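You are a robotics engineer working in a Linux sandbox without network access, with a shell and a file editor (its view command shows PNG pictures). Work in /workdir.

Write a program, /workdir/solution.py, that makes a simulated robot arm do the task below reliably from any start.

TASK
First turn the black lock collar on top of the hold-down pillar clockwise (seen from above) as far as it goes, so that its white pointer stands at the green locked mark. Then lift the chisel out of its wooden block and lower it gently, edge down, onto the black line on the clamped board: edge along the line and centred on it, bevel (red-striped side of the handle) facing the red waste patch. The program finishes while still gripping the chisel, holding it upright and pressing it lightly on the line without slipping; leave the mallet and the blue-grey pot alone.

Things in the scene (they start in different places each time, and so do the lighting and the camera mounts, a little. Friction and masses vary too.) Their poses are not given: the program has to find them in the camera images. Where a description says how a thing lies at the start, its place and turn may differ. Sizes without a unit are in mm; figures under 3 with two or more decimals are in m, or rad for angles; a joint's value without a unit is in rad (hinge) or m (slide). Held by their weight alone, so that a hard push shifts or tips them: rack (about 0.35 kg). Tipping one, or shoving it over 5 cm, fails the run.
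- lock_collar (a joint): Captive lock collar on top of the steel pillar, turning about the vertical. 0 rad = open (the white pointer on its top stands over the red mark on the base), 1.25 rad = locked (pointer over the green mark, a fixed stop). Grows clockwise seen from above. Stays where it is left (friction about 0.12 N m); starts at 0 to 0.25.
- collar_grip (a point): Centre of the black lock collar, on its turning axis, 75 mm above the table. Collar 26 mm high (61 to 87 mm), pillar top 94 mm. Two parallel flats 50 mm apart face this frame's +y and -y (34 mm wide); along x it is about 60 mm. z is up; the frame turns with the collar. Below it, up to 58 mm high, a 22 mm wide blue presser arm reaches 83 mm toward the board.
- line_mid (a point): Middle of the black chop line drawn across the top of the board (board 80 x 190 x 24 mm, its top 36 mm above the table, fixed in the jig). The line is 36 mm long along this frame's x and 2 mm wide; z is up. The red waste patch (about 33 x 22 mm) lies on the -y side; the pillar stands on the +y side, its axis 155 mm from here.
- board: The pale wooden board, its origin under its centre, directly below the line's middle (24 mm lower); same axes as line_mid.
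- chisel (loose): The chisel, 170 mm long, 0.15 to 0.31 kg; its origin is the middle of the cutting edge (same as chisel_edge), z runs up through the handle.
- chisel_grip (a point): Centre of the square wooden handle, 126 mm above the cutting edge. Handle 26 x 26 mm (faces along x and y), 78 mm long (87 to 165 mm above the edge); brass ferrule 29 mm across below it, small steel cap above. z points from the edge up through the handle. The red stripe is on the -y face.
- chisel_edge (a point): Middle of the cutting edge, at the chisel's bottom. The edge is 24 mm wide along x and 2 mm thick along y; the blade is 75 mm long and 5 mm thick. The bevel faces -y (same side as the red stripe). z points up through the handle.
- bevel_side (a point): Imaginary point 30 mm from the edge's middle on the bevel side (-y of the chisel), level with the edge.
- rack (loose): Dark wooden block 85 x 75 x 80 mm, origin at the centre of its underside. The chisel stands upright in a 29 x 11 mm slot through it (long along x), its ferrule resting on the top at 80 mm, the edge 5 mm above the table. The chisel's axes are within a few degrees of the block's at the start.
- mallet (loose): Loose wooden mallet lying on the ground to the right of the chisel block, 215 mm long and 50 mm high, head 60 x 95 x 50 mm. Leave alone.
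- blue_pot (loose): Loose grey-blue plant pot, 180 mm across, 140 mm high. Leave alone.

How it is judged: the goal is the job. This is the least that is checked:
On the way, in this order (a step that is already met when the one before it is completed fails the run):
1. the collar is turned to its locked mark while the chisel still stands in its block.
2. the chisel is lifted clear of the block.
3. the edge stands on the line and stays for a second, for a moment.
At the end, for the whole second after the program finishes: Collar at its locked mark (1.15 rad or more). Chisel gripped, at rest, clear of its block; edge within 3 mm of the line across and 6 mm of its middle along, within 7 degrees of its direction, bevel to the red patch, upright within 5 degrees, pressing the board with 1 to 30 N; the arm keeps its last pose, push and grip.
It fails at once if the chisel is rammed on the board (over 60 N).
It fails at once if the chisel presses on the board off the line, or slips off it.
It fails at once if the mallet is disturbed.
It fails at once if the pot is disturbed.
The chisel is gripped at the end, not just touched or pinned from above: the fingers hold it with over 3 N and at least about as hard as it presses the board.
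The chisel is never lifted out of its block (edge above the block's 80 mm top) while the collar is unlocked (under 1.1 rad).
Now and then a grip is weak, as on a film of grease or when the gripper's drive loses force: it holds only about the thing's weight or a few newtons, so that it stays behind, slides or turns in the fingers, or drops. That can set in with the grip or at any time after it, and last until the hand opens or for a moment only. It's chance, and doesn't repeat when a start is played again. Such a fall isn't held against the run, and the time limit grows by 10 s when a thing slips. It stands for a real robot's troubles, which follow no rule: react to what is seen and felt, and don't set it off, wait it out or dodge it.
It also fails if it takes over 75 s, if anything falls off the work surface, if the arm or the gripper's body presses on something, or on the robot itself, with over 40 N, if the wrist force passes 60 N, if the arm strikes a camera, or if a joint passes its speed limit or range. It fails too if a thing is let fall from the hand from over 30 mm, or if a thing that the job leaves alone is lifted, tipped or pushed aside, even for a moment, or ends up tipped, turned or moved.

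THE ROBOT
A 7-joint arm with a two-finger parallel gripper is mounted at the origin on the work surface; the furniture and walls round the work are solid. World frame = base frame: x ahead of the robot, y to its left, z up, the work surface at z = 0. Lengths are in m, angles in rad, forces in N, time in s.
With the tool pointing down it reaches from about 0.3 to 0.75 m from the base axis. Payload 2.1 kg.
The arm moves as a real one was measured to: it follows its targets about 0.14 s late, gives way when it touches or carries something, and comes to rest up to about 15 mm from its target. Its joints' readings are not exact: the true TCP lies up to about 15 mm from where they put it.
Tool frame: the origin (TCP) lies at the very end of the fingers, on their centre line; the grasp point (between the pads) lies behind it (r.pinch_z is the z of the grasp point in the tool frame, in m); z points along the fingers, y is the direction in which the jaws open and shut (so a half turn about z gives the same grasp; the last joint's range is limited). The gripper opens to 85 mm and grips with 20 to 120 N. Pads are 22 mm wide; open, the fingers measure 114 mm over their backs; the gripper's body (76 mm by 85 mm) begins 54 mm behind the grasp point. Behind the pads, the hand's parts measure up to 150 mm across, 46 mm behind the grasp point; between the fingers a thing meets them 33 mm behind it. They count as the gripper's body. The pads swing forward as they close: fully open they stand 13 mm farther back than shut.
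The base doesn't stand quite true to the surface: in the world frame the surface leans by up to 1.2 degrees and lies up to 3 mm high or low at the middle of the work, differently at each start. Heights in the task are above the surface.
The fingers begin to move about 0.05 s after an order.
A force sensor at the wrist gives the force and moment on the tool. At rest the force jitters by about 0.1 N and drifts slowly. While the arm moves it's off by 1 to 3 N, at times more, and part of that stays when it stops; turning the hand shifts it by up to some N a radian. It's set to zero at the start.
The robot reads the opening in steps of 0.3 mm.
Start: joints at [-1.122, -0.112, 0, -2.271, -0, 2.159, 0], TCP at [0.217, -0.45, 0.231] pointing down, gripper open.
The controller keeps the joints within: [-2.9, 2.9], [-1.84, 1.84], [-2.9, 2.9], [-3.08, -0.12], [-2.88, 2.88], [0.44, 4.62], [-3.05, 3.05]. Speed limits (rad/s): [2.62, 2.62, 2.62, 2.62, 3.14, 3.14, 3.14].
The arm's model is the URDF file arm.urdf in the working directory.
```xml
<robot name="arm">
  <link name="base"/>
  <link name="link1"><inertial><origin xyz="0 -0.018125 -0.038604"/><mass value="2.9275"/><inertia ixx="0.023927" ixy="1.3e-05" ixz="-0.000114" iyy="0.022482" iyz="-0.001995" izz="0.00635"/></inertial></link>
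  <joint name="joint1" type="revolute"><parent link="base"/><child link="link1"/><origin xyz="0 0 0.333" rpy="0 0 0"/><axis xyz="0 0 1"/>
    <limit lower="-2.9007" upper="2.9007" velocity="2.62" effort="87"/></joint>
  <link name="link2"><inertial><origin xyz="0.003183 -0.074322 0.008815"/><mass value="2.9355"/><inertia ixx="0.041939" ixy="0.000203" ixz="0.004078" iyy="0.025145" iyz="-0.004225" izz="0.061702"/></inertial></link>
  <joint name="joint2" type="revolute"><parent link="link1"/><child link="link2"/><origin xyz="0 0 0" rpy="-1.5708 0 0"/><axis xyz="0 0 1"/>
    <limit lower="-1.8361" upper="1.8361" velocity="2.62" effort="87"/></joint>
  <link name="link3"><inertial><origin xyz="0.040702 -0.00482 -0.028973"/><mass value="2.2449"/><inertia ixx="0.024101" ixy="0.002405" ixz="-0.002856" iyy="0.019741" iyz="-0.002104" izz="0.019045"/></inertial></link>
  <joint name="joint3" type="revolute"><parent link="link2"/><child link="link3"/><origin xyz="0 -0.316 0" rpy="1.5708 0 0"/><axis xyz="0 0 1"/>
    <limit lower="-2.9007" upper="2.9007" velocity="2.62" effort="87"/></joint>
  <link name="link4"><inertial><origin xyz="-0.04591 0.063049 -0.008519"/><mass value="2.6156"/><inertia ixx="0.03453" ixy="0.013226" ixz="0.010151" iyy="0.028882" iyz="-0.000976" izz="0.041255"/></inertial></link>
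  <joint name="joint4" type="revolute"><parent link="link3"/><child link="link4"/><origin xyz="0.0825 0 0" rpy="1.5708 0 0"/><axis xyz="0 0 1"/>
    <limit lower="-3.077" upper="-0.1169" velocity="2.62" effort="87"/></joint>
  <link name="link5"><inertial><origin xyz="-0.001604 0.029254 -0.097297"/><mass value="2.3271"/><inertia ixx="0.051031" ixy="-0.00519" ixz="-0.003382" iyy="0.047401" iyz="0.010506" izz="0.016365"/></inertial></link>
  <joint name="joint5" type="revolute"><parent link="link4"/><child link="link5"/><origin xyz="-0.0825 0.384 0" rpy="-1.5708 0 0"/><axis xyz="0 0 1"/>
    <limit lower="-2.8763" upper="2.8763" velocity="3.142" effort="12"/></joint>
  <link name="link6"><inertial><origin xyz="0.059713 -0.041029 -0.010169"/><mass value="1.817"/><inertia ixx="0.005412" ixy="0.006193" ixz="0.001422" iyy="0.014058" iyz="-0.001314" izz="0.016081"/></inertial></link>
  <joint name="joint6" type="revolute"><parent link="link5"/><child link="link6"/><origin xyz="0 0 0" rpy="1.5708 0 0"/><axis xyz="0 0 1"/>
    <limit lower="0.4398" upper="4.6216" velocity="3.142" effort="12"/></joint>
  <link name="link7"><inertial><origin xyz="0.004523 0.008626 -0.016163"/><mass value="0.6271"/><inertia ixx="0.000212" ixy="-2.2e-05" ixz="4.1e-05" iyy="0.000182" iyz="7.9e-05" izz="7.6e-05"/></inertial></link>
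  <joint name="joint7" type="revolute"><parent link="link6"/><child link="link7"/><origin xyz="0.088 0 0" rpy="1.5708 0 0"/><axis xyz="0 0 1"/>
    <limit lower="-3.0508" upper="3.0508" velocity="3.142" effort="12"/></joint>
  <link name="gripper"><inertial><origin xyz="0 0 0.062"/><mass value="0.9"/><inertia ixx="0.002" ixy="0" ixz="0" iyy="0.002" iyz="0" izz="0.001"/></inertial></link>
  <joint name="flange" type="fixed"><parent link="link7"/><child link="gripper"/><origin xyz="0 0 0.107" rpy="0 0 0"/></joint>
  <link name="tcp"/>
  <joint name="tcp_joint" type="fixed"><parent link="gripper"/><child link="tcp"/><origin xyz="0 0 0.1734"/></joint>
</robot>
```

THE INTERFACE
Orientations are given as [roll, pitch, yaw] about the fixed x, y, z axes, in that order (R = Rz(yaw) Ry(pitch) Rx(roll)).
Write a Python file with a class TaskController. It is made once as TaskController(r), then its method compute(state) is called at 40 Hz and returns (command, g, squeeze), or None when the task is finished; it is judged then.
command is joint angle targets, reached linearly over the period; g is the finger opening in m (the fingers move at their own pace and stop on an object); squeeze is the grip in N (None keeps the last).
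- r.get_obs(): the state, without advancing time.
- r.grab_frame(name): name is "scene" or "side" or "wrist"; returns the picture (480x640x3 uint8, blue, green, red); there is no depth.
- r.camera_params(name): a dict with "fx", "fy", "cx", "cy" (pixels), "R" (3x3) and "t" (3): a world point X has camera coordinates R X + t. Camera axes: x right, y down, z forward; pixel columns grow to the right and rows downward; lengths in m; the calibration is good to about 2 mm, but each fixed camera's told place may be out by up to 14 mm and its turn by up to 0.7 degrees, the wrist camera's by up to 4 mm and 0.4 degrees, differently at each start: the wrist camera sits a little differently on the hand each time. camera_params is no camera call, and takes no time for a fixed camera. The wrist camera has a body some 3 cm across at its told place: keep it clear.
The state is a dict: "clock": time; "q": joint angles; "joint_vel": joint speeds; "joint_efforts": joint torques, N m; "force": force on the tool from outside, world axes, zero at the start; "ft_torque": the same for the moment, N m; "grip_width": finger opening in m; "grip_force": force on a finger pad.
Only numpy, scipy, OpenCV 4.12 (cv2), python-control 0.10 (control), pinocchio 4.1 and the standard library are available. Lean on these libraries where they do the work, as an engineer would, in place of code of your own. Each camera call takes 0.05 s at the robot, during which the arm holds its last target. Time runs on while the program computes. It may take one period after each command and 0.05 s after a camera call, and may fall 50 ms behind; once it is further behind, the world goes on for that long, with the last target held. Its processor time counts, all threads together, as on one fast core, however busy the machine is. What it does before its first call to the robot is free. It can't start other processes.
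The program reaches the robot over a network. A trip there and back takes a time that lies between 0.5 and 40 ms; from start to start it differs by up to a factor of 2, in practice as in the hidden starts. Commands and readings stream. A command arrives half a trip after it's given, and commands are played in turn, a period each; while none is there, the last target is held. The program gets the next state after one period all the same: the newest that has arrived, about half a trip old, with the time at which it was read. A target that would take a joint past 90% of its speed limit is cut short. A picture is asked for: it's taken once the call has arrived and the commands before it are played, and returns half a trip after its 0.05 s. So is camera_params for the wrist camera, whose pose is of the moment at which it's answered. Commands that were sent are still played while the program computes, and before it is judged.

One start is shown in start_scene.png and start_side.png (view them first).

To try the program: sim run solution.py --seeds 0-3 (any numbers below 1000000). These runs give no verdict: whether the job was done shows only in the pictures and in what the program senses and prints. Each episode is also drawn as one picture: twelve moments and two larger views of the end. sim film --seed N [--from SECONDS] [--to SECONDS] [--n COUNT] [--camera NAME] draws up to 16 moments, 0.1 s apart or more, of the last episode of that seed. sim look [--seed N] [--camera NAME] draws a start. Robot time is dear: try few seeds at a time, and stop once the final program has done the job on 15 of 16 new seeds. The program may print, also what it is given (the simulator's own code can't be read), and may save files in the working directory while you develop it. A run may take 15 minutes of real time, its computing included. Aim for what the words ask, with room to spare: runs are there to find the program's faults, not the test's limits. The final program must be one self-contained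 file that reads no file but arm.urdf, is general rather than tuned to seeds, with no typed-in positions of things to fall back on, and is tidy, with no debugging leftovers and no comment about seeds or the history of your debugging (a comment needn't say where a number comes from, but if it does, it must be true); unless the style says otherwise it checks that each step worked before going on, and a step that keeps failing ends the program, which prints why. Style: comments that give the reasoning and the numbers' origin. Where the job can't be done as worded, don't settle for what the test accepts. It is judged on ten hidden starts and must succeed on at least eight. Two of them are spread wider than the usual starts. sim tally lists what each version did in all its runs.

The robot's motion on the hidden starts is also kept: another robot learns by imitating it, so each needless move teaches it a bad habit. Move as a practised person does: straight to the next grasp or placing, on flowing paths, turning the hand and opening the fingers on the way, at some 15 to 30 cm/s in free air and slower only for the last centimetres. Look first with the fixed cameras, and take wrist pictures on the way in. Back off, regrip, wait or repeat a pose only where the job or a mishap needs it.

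View /workdir/start_scene.png

View /workdir/start_side.png

```bash
cd /workdir; ls -la; sim --help; sim run --help; sim look --help; sim film --help; nproc; python3 -V
```

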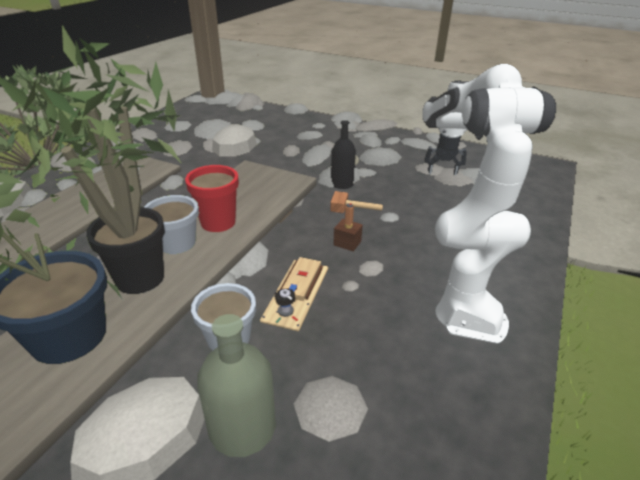

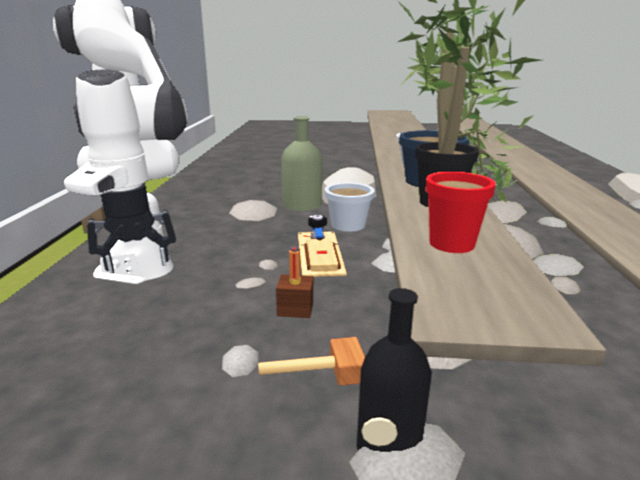

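```text
total 816
drwxr-xr-x  3 agent agent   4096 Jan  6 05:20 .
drwxr-xr-x 23 root  root    4096 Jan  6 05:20 ..
-rw-r--r--  1 agent agent   3548 Jan  1  1970 arm.urdf
drwxr-xr-x  2 agent agent   4096 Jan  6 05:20 pics
-rw-r--r--  1 agent agent 352140 Jan  1  1970 start_scene.png
-rw-r--r--  1 agent agent 465838 Jan  1  1970 start_side.png
usage: sim [-h] {run,look,film,tally} ...

positional arguments:
  {run,look,film,tally}

options:
  -h, --help            show this help message and exit
usage: sim run [-h] [--seeds SEEDS] [--film] program

positional arguments:
  program

options:
  -h, --help     show this help message and exit
  --seeds SEEDS
  --film
usage: sim look [-h] [--seed SEED] [--camera CAMERA]

options:
  -h, --help       show this help message and exit
  --seed SEED
  --camera CAMERA
usage: sim film [-h] [--seed SEED] [--from START] [--to STOP] [--n N]
                [--camera CAMERA]

options:
  -h, --help       show this help message and exit
  --seed SEED
  --from START
  --to STOP
  --n N
  --camera CAMERA
4
Python 3.13.15
```

```bash
cd /workdir; for s in 1 2 3; do sim look --seed $s; done; sim look --seed 1 --camera wrist; ls pics; sim tally
```

```text
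picture: /workdir/pics/look_1.png
picture: /workdir/pics/look_2.png
picture: /workdir/pics/look_3.png
picture: /workdir/pics/look_4.png
look_1.png
look_2.png
look_3.png
look_4.png
no runs yet
```

View /workdir/pics/look_1.png

View /workdir/pics/look_2.png

View /workdir/pics/look_4.png

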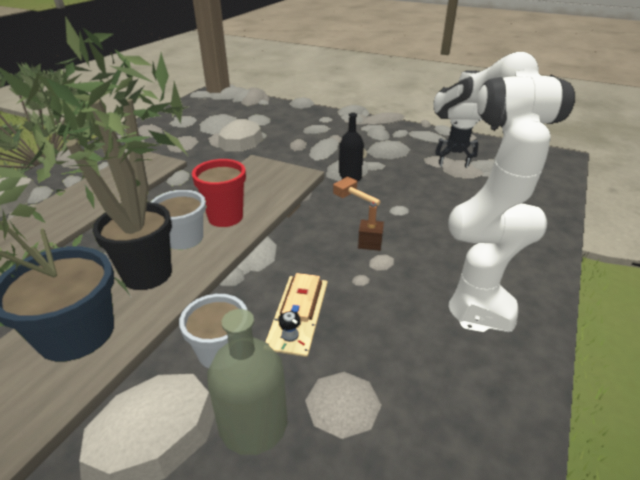

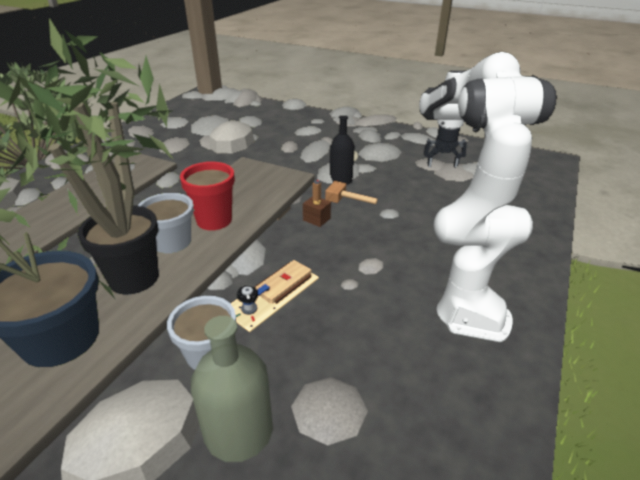

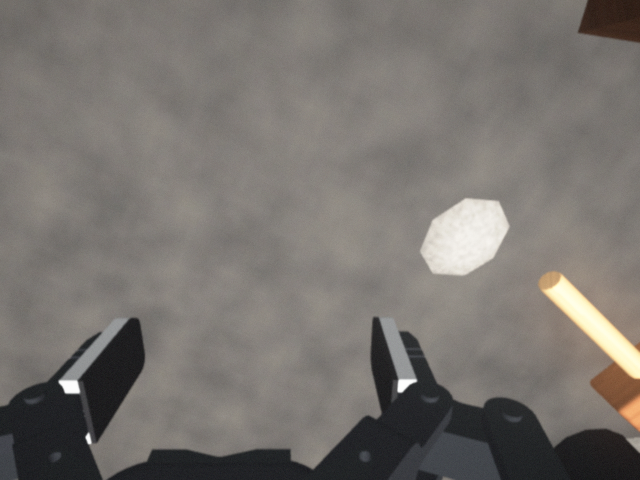

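```bash
cd /workdir; mkdir -p data dev; cat > dev/probe0.py <<'E'
import numpy as np, pickle, time, glob
class TaskController:
    def __init__(s, r):
        s.r=r
        d={}
        st=r.get_obs()
        for n in ("scene","side","wrist"):
            d[n]=(r.grab_frame(n), r.camera_params(n))
        d['st']=st
        k=len(glob.glob('/workdir/data/start_*.pkl'))
        tag="%.6f"%abs(d['scene'][1]['t'][0])
        pickle.dump(d,open('/workdir/data/start_%s.pkl'%tag,'wb'))
        print(tag, r.pinch_z, [a for a in dir(r) if not a.startswith('_')], r.get_obs()['clock'])
        print(st)
        for n in ("scene","side","wrist"):
            c=d[n][1]; print(n,c['fx'],c['fy'],c['cx'],c['cy'],-np.array(c['R']).T@c['t'], np.round(c['R'],3).tolist())
    def compute(s,st): return None
E
sim run dev/probe0.py --seeds 0-11; ls data
```

```text
seed 0: ran (1.46 s)
  peaks (forces smoothed over 0.04 s; joint_speed as a share of its limit): {'wrist_N': 0.04, 'joint_speed': 0.0}
  printed:
    0.429457 -0.0187 ['IKError', 'camera_params', 'get_obs', 'grab_frame', 'pinch_z'] 0.1583
    {'clock': 0.0, 'q': array([-1.12201880e+00, -1.12115248e-01,  6.09644857e-05, -2.27089214e+00,
           -8.06728158e-08,  2.15899982e+00,  3.59629752e-05]), 'joint_vel': array([-0.00196337, -0.00029066, -0.00146982,  0.00022007,  0.00102198,
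            0.00271696, -0.00142215]), 'joint_efforts': array([-1.56609740e-01, -2.63696797e+01, -1.87916051e-01,  2.29527722e+01,
            6.63113545e-01,  2.42193197e+00,  1.40851829e-02]), 'force': array([0., 0., 0.]), 'ft_torque': array([-0.00272765, -0.00176434, -0.00410281]), 'grip_force': 0.0, 'grip_width': 0.085525}
    scene 465.7164842573851 465.7164842573851 318.92998161566305 243.82214615458605 [-0.05222865  1.11739047  1.05567766] [[-0.914, -0.406, -0.023], [-0.232, 0.567, -0.79], [0.333, -0.717, -0.613]]
    side 455.49337391923797 455.49337391923797 316.9615633436582 241.61558347535933 [ 0.56866303 -1.20748272  0.59873885] [[0.998, 0.053, -0.026], [-0.004, -0.377, -0.926], [-0.059, 0.925, -0.376]]
    wrist 398.0559674126536 398.0559674126536 310.6491035799166 235.02978758697068 [ 0.19688835 -0.36876754  0.3745979 ] [[0.901, 0.433, 0.001], [0.41, -0.854, 0.32], [0.139, -0.288, -0.947]]
seed 1: ran (1.45 s)
  peaks (forces smoothed over 0.04 s; joint_speed as a share of its limit): {'wrist_N': 0.04, 'joint_speed': 0.0}
  printed:
    0.489231 -0.0187 ['IKError', 'camera_params', 'get_obs', 'grab_frame', 'pinch_z'] 0.15
    {'clock': 0.0, 'q': array([-1.12199614e+00, -1.12095106e-01,  4.15720800e-06, -2.27091381e+00,
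            6.42886670e-06,  2.15905943e+00, -9.62237369e-06]), 'joint_vel': array([-1.72240315e-03,  7.52225090e-05,  2.25951438e-03,  1.62731903e-03,
            1.14961004e-03,  1.53164127e-03,  1.04733026e-03]), 'joint_efforts': array([ 3.84534990e-01, -2.64312677e+01,  4.24170730e-01,  2.29647517e+01,
            7.06858970e-01,  2.42917714e+00,  1.27154711e-02]), 'force': array([0., 0., 0.]), 'ft_torque': array([ 0.0040487 , -0.00926323,  0.00274062]), 'grip_force': 0.0, 'grip_width': 0.085525}
    scene 465.7164842573851 465.7164842573851 318.92998161566305 243.82214615458605 [-0.01575563  1.15093087  1.04277095] [[-0.895, -0.446, 0.009], [-0.278, 0.542, -0.793], [0.348, -0.712, -0.609]]
    side 455.49337391923797 455.49337391923797 316.9615633436582 241.61558347535933 [ 0.59676398 -1.19588648  0.63348396] [[0.997, 0.068, -0.03], [0.001, -0.421, -0.907], [-0.074, 0.904, -0.42]]
    wrist 398.0559674126536 398.0559674126536 310.6491035799166 235.02978758697068 [ 0.19688112 -0.36877186  0.37459985] [[0.901, 0.433, 0.001], [0.41, -0.854, 0.32], [0.139, -0.288, -0.947]]
seed 2: ran (1.46 s)
  peaks (forces smoothed over 0.04 s; joint_speed as a share of its limit): {'wrist_N': 0.04, 'joint_speed': 0.0}
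  printed:
    0.445064 -0.0187 ['IKError', 'camera_params', 'get_obs', 'grab_frame', 'pinch_z'] 0.1583
    {'clock': 0.0, 'q': array([-1.12196529e+00, -1.12093080e-01,  5.98099204e-05, -2.27089438e+00,
           -1.85186631e-05,  2.15907935e+00,  5.62800352e-06]), 'joint_vel': array([ 0.00111435,  0.00051814,  0.00133466, -0.00215146,  0.00077104,
            0.00054693,  0.00106558]), 'joint_efforts': array([ -0.28428885, -26.34328911,  -0.37301924,  22.9591732 ,
             0.67400244,   2.42672589,  -0.03317883]), 'force': array([0., 0., 0.]), 'ft_torque': array([ 0.00101965,  0.00531958, -0.00289724]), 'grip_force': 0.0, 'grip_width': 0.085525}
    scene 465.7164842573851 465.7164842573851 318.92998161566305 243.82214615458605 [-0.06351376  1.1206819   1.0540092 ] [[-0.898, -0.439, -0.01], [-0.264, 0.557, -0.787], [0.351, -0.705, -0.617]]
    side 455.49337391923797 455.49337391923797 316.9615633436582 241.61558347535933 [ 0.59136666 -1.20533101  0.61316497] [[0.998, 0.058, -0.006], [0.016, -0.372, -0.928], [-0.057, 0.926, -0.372]]
    wrist 398.0559674126536 398.0559674126536 310.6491035799166 235.02978758697068 [ 0.19689863 -0.36876269  0.37460011] [[0.901, 0.433, 0.001], [0.41, -0.854, 0.32], [0.139, -0.288, -0.947]]
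seed 3: ran (1.45 s)
  peaks (forces smoothed over 0.04 s; joint_speed as a share of its limit): {'wrist_N': 0.03, 'joint_speed': 0.0}
  printed:
    0.458391 -0.0187 ['IKError', 'camera_params', 'get_obs', 'grab_frame', 'pinch_z'] 0.15
    {'clock': 0.0, 'q': array([-1.12198724e+00, -1.12100827e-01,  4.81807985e-05, -2.27089548e+00,
            3.71053107e-05,  2.15905197e+00,  1.28409580e-05]), 'joint_vel': array([ 0.00018312,  0.00127747, -0.0003956 , -0.00095459, -0.00012671,
           -0.0011538 ,  0.00055965]), 'joint_efforts': array([-5.37640792e-01, -2.66941389e+01, -6.75234209e-01,  2.27916624e+01,
            6.62704315e-01,  2.42280038e+00,  2.41231239e-02]), 'force': array([0., 0., 0.]), 'ft_torque': array([-0.00269458, -0.00374596, -0.00572822]), 'grip_force': 0.0, 'grip_width': 0.085525}
    scene 465.7164842573851 465.7164842573851 318.92998161566305 243.82214615458605 [-0.06836215  1.14269867  1.03895988] [[-0.892, -0.452, -0.002], [-0.267, 0.531, -0.804], [0.365, -0.716, -0.595]]
    side 455.49337391923797 455.49337391923797 316.9615633436582 241.61558347535933 [ 0.55551166 -1.19918142  0.62021626] [[0.997, 0.055, 0.047], [0.065, -0.404, -0.912], [-0.031, 0.913, -0.407]]
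    wrist 398.0559674126536 398.0559674126536 310.6491035799166 235.02978758697068 [ 0.19690028 -0.36876283  0.37460032] [[0.901, 0.433, 0.001], [0.41, -0.854, 0.32], [0.139, -0.288, -0.947]]
seed 4: ran (1.46 s)
  peaks (forces smoothed over 0.04 s; joint_speed as a share of its limit): {'wrist_N': 0.03, 'joint_speed': 0.0}
  printed:
    0.458533 -0.0187 ['IKError', 'camera_params', 'get_obs', 'grab_frame', 'pinch_z'] 0.1583
    {'clock': 0.0, 'q': array([-1.12199034e+00, -1.12095146e-01,  1.25564249e-05, -2.27087711e+00,
            1.12126923e-05,  2.15904743e+00, -3.68532586e-05]), 'joint_vel': array([-0.00055009, -0.00074794, -0.00080072,  0.00031071,  0.00080567,
           -0.00044828,  0.00040465]), 'joint_efforts': array([  0.30637811, -26.61972847,   0.27028058,  22.88436768,
             0.655628  ,   2.46463884,  -0.04450942]), 'force': array([0., 0., 0.]), 'ft_torque': array([ 0.01063969, -0.00764187,  0.01142581]), 'grip_force': 0.0, 'grip_width': 0.085525}
    scene 465.7164842573851 465.7164842573851 318.92998161566305 243.82214615458605 [-0.03001453  1.16150281  1.06924548] [[-0.898, -0.44, 0.024], [-0.284, 0.537, -0.795], [0.337, -0.72, -0.607]]
    side 455.49337391923797 455.49337391923797 316.9615633436582 241.61558347535933 [ 0.58337611 -1.19579869  0.64145109] [[0.998, 0.065, 0.005], [0.031, -0.401, -0.915], [-0.058, 0.914, -0.403]]
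    wrist 398.0559674126536 398.0559674126536 310.6491035799166 235.02978758697068 [ 0.19688101 -0.36877176  0.37460029] [[0.901, 0.433, 0.001], [0.41, -0.854, 0.32], [0.139, -0.288, -0.947]]
seed 5: ran (1.45 s)
  peaks (forces smoothed over 0.04 s; joint_speed as a share of its limit): {'wrist_N': 0.04, 'joint_speed': 0.0}
  printed:
    0.485184 -0.0187 ['IKError', 'camera_params', 'get_obs', 'grab_frame', 'pinch_z'] 0.15
    {'clock': 0.0, 'q': array([-1.12198553e+00, -1.12116177e-01,  4.03048926e-05, -2.27093304e+00,
            1.54349922e-05,  2.15901963e+00, -4.39005997e-05]), 'joint_vel': array([-0.0010576 , -0.00166458,  0.0011528 , -0.00037922,  0.00092044,
           -0.0025493 , -0.00046143]), 'joint_efforts': array([ -0.19493643, -26.26715581,  -0.26578125,  22.93845674,
             0.64764396,   2.42517891,   0.03193998]), 'force': array([0., 0., 0.]), 'ft_torque': array([-0.00089918,  0.00240681,  0.00385814]), 'grip_force': 0.0, 'grip_width': 0.085525}
    scene 465.7164842573851 465.7164842573851 318.92998161566305 243.82214615458605 [-0.04337804  1.1441335   1.05855168] [[-0.895, -0.447, -0.012], [-0.257, 0.536, -0.804], [0.366, -0.716, -0.595]]
    side 455.49337391923797 455.49337391923797 316.9615633436582 241.61558347535933 [ 0.59404588 -1.21724845  0.60115481] [[0.997, 0.078, -0.017], [0.013, -0.37, -0.929], [-0.079, 0.926, -0.37]]
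    wrist 398.0559674126536 398.0559674126536 310.6491035799166 235.02978758697068 [ 0.19689489 -0.36876459  0.37459861] [[0.901, 0.433, 0.001], [0.41, -0.854, 0.32], [0.139, -0.288, -0.947]]
seed 6: ran (1.46 s)
  peaks (forces smoothed over 0.04 s; joint_speed as a share of its limit): {'wrist_N': 0.04, 'joint_speed': 0.0}
  printed:
    0.492824 -0.0187 ['IKError', 'camera_params', 'get_obs', 'grab_frame', 'pinch_z'] 0.1583
    {'clock': 0.0, 'q': array([-1.12202089e+00, -1.12121432e-01,  5.80827077e-06, -2.27090610e+00,
           -2.63132410e-05,  2.15907386e+00, -3.94570268e-06]), 'joint_vel': array([ 1.26744848e-04, -9.43696342e-04, -6.49660562e-04,  5.71509549e-04,
            3.85187910e-04, -6.90632626e-04, -5.77639202e-05]), 'joint_efforts': array([ 3.21487812e-01, -2.63525906e+01,  2.83791255e-01,  2.29490947e+01,
            6.31302902e-01,  2.44457484e+00, -1.80541562e-02]), 'force': array([0., 0., 0.]), 'ft_torque': array([0.00468087, 0.00170342, 0.00217102]), 'grip_force': 0.0, 'grip_width': 0.085525}
    scene 465.7164842573851 465.7164842573851 318.92998161566305 243.82214615458605 [-0.01782295  1.16059899  1.07925487] [[-0.904, -0.428, -0.012], [-0.251, 0.551, -0.796], [0.347, -0.716, -0.605]]
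    side 455.49337391923797 455.49337391923797 316.9615633436582 241.61558347535933 [ 0.57694815 -1.2012895   0.6385139 ] [[0.999, 0.054, -0.003], [0.019, -0.398, -0.917], [-0.051, 0.916, -0.398]]
    wrist 398.0559674126536 398.0559674126536 310.6491035799166 235.02978758697068 [ 0.19688092 -0.36877207  0.37459914] [[0.901, 0.433, 0.001], [0.41, -0.854, 0.32], [0.139, -0.288, -0.947]]
seed 7: ran (1.45 s)
  peaks (forces smoothed over 0.04 s; joint_speed as a share of its limit): {'wrist_N': 0.04, 'joint_speed': 0.0}
  printed:
    0.447047 -0.0187 ['IKError', 'camera_params', 'get_obs', 'grab_frame', 'pinch_z'] 0.15
    {'clock': 0.0, 'q': array([-1.12201251e+00, -1.12092242e-01,  5.75533696e-05, -2.27094092e+00,
            1.11511962e-05,  2.15902599e+00, -5.34341875e-06]), 'joint_vel': array([ 0.00010764,  0.00053693,  0.00155412, -0.00043733,  0.00090133,
            0.00062768, -0.00139264]), 'joint_efforts': array([-3.62737048e-01, -2.63813325e+01, -5.86793634e-01,  2.30040236e+01,
            6.47369972e-01,  2.37581223e+00,  1.80550530e-02]), 'force': array([0., 0., 0.]), 'ft_torque': array([-0.00571381,  0.00382645,  0.0103661 ]), 'grip_force': 0.0, 'grip_width': 0.085525}
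    scene 465.7164842573851 465.7164842573851 318.92998161566305 243.82214615458605 [-0.0776858   1.12538654  1.04794523] [[-0.899, -0.438, -0.023], [-0.243, 0.542, -0.805], [0.365, -0.718, -0.593]]
    side 455.49337391923797 455.49337391923797 316.9615633436582 241.61558347535933 [ 0.56226292 -1.22530673  0.59004544] [[0.997, 0.072, 0.029], [0.053, -0.359, -0.932], [-0.057, 0.931, -0.362]]
    wrist 398.0559674126536 398.0559674126536 310.6491035799166 235.02978758697068 [ 0.19690356 -0.36876049  0.37459935] [[0.901, 0.433, 0.001], [0.41, -0.854, 0.32], [0.139, -0.288, -0.947]]
seed 8: ran (1.46 s)
  peaks (forces smoothed over 0.04 s; joint_speed as a share of its limit): {'wrist_N': 0.04, 'joint_speed': 0.0}
  printed:
    0.464757 -0.0187 ['IKError', 'camera_params', 'get_obs', 'grab_frame', 'pinch_z'] 0.1583
    {'clock': 0.0, 'q': array([-1.12199465e+00, -1.12110342e-01, -3.52129723e-05, -2.27088014e+00,
            2.68426500e-05,  2.15908307e+00,  1.68632734e-05]), 'joint_vel': array([ 6.32163833e-05, -5.62587197e-05,  1.29574862e-04,  3.96103729e-04,
            6.77690792e-04, -1.56910417e-03, -1.77261109e-03]), 'joint_efforts': array([ 2.44063893e-01, -2.66352027e+01,  1.28091323e-01,  2.28297410e+01,
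            6.83494237e-01,  2.41037019e+00, -2.42645733e-02]), 'force': array([0., 0., 0.]), 'ft_torque': array([-0.00117039,  0.00629505, -0.00669494]), 'grip_force': 0.0, 'grip_width': 0.085525}
    scene 465.7164842573851 465.7164842573851 318.92998161566305 243.82214615458605 [-0.05582841  1.15270111  1.05785073] [[-0.886, -0.463, 0.018], [-0.284, 0.512, -0.811], [0.366, -0.724, -0.585]]
    side 455.49337391923797 455.49337391923797 316.9615633436582 241.61558347535933 [ 0.59831065 -1.19508029  0.63249542] [[0.998, 0.051, -0.027], [-0.003, -0.417, -0.909], [-0.058, 0.908, -0.416]]
    wrist 398.0559674126536 398.0559674126536 310.6491035799166 235.02978758697068 [ 0.19688422 -0.36877166  0.37460178] [[0.901, 0.433, 0.001], [0.41, -0.854, 0.32], [0.139, -0.288, -0.947]]
seed 9: ran (1.45 s)
  peaks (forces smoothed over 0.04 s; joint_speed as a share of its limit): {'wrist_N': 0.04, 'joint_speed': 0.0}
  printed:
    0.438741 -0.0187 ['IKError', 'camera_params', 'get_obs', 'grab_frame', 'pinch_z'] 0.15
    {'clock': 0.0, 'q': array([-1.12196703e+00, -1.12129148e-01,  4.23180645e-05, -2.27085174e+00,
           -2.50452416e-05,  2.15906521e+00,  4.52790583e-06]), 'joint_vel': array([-4.64760428e-04, -2.02693793e-04,  8.28103679e-05, -1.03213596e-03,
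           -1.68157088e-04,  1.01279427e-03,  3.27208352e-04]), 'joint_efforts': array([  0.3541254 , -26.6883083 ,   0.43667525,  22.86332819,
             0.64448001,   2.3722198 ,  -0.04917643]), 'force': array([0., 0., 0.]), 'ft_torque': array([ 0.0022254 ,  0.00657863, -0.00038282]), 'grip_force': 0.0, 'grip_width': 0.085525}
    scene 465.7164842573851 465.7164842573851 318.92998161566305 243.82214615458605 [-0.04641271  1.17266382  1.03507627] [[-0.909, -0.416, 0.006], [-0.247, 0.527, -0.813], [0.335, -0.741, -0.582]]
    side 455.49337391923797 455.49337391923797 316.9615633436582 241.61558347535933 [ 0.59301102 -1.21304217  0.62167192] [[0.997, 0.072, 0.0], [0.028, -0.389, -0.921], [-0.066, 0.918, -0.39]]
    wrist 398.0559674126536 398.0559674126536 310.6491035799166 235.02978758697068 [ 0.19688143 -0.36876924  0.37460166] [[0.901, 0.433, 0.001], [0.41, -0.854, 0.32], [0.139, -0.288, -0.947]]
seed 10: ran (1.45 s)
  peaks (forces smoothed over 0.04 s; joint_speed as a share of its limit): {'wrist_N': 0.05, 'joint_speed': 0.0}
  printed:
    0.457123 -0.0187 ['IKError', 'camera_params', 'get_obs', 'grab_frame', 'pinch_z'] 0.15
    {'clock': 0.0, 'q': array([-1.12199620e+00, -1.12069723e-01,  6.28924565e-06, -2.27088033e+00,
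            1.77261657e-05,  2.15902937e+00, -1.98420408e-05]), 'joint_vel': array([ 1.28190391e-03, -7.60270258e-04,  3.84715776e-04, -1.91018976e-04,
           -1.86785096e-05, -9.82509381e-04, -9.62669475e-04]), 'joint_efforts': array([  0.25593725, -26.24982694,   0.19651544,  22.92859108,
             0.70077097,   2.4471414 ,  -0.04977047]), 'force': array([0., 0., 0.]), 'ft_torque': array([ 0.00651619, -0.00663021,  0.00531176]), 'grip_force': 0.0, 'grip_width': 0.085525}
    scene 465.7164842573851 465.7164842573851 318.92998161566305 243.82214615458605 [-0.0516461   1.14954343  1.0549952 ] [[-0.887, -0.462, 0.026], [-0.298, 0.527, -0.796], [0.354, -0.714, -0.605]]
    side 455.49337391923797 455.49337391923797 316.9615633436582 241.61558347535933 [ 0.59071318 -1.17823908  0.60614873] [[0.996, 0.087, 0.01], [0.042, -0.371, -0.928], [-0.077, 0.925, -0.373]]
    wrist 398.0559674126536 398.0559674126536 310.6491035799166 235.02978758697068 [ 0.19687984 -0.36877136  0.37459828] [[0.901, 0.433, 0.001], [0.41, -0.854, 0.32], [0.139, -0.288, -0.947]]
seed 11: ran (1.45 s)
  peaks (forces smoothed over 0.04 s; joint_speed as a share of its limit): {'wrist_N': 0.04, 'joint_speed': 0.0}
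  printed:
    0.447260 -0.0187 ['IKError', 'camera_params', 'get_obs', 'grab_frame', 'pinch_z'] 0.15
    {'clock': 0.0, 'q': array([-1.12196835e+00, -1.12106639e-01, -3.29950094e-06, -2.27095256e+00,
            1.81763851e-05,  2.15908166e+00, -3.48827095e-06]), 'joint_vel': array([-1.80830549e-03, -1.84786911e-03,  7.38150300e-05, -8.72088710e-04,
            6.32118538e-05, -7.24275893e-04, -1.20160798e-03]), 'joint_efforts': array([-5.85925516e-02, -2.68572861e+01, -2.69192245e-01,  2.28101402e+01,
            6.06857841e-01,  2.33236604e+00, -4.32491297e-03]), 'force': array([0., 0., 0.]), 'ft_torque': array([ 0.00129196, -0.00969684, -0.0066165 ]), 'grip_force': 0.0, 'grip_width': 0.085525}
    scene 465.7164842573851 465.7164842573851 318.92998161566305 243.82214615458605 [-0.07489558  1.16182242  1.04054523] [[-0.888, -0.46, 0.02], [-0.288, 0.522, -0.803], [0.359, -0.719, -0.595]]
    side 455.49337391923797 455.49337391923797 316.9615633436582 241.61558347535933 [ 0.57170016 -1.20009132  0.6291835 ] [[0.997, 0.073, 0.025], [0.051, -0.379, -0.924], [-0.058, 0.922, -0.382]]
    wrist 398.0559674126536 398.0559674126536 310.6491035799166 235.02978758697068 [ 0.1968933  -0.36876638  0.37460375] [[0.901, 0.433, 0.001], [0.41, -0.854, 0.32], [0.139, -0.288, -0.947]]
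12 run
start_0.429457.pkl
start_0.438741.pkl
start_0.445064.pkl
start_0.447047.pkl
start_0.447260.pkl
start_0.457123.pkl
start_0.458391.pkl
start_0.458533.pkl
start_0.464757.pkl
start_0.485184.pkl
start_0.489231.pkl
start_0.492824.pkl
```

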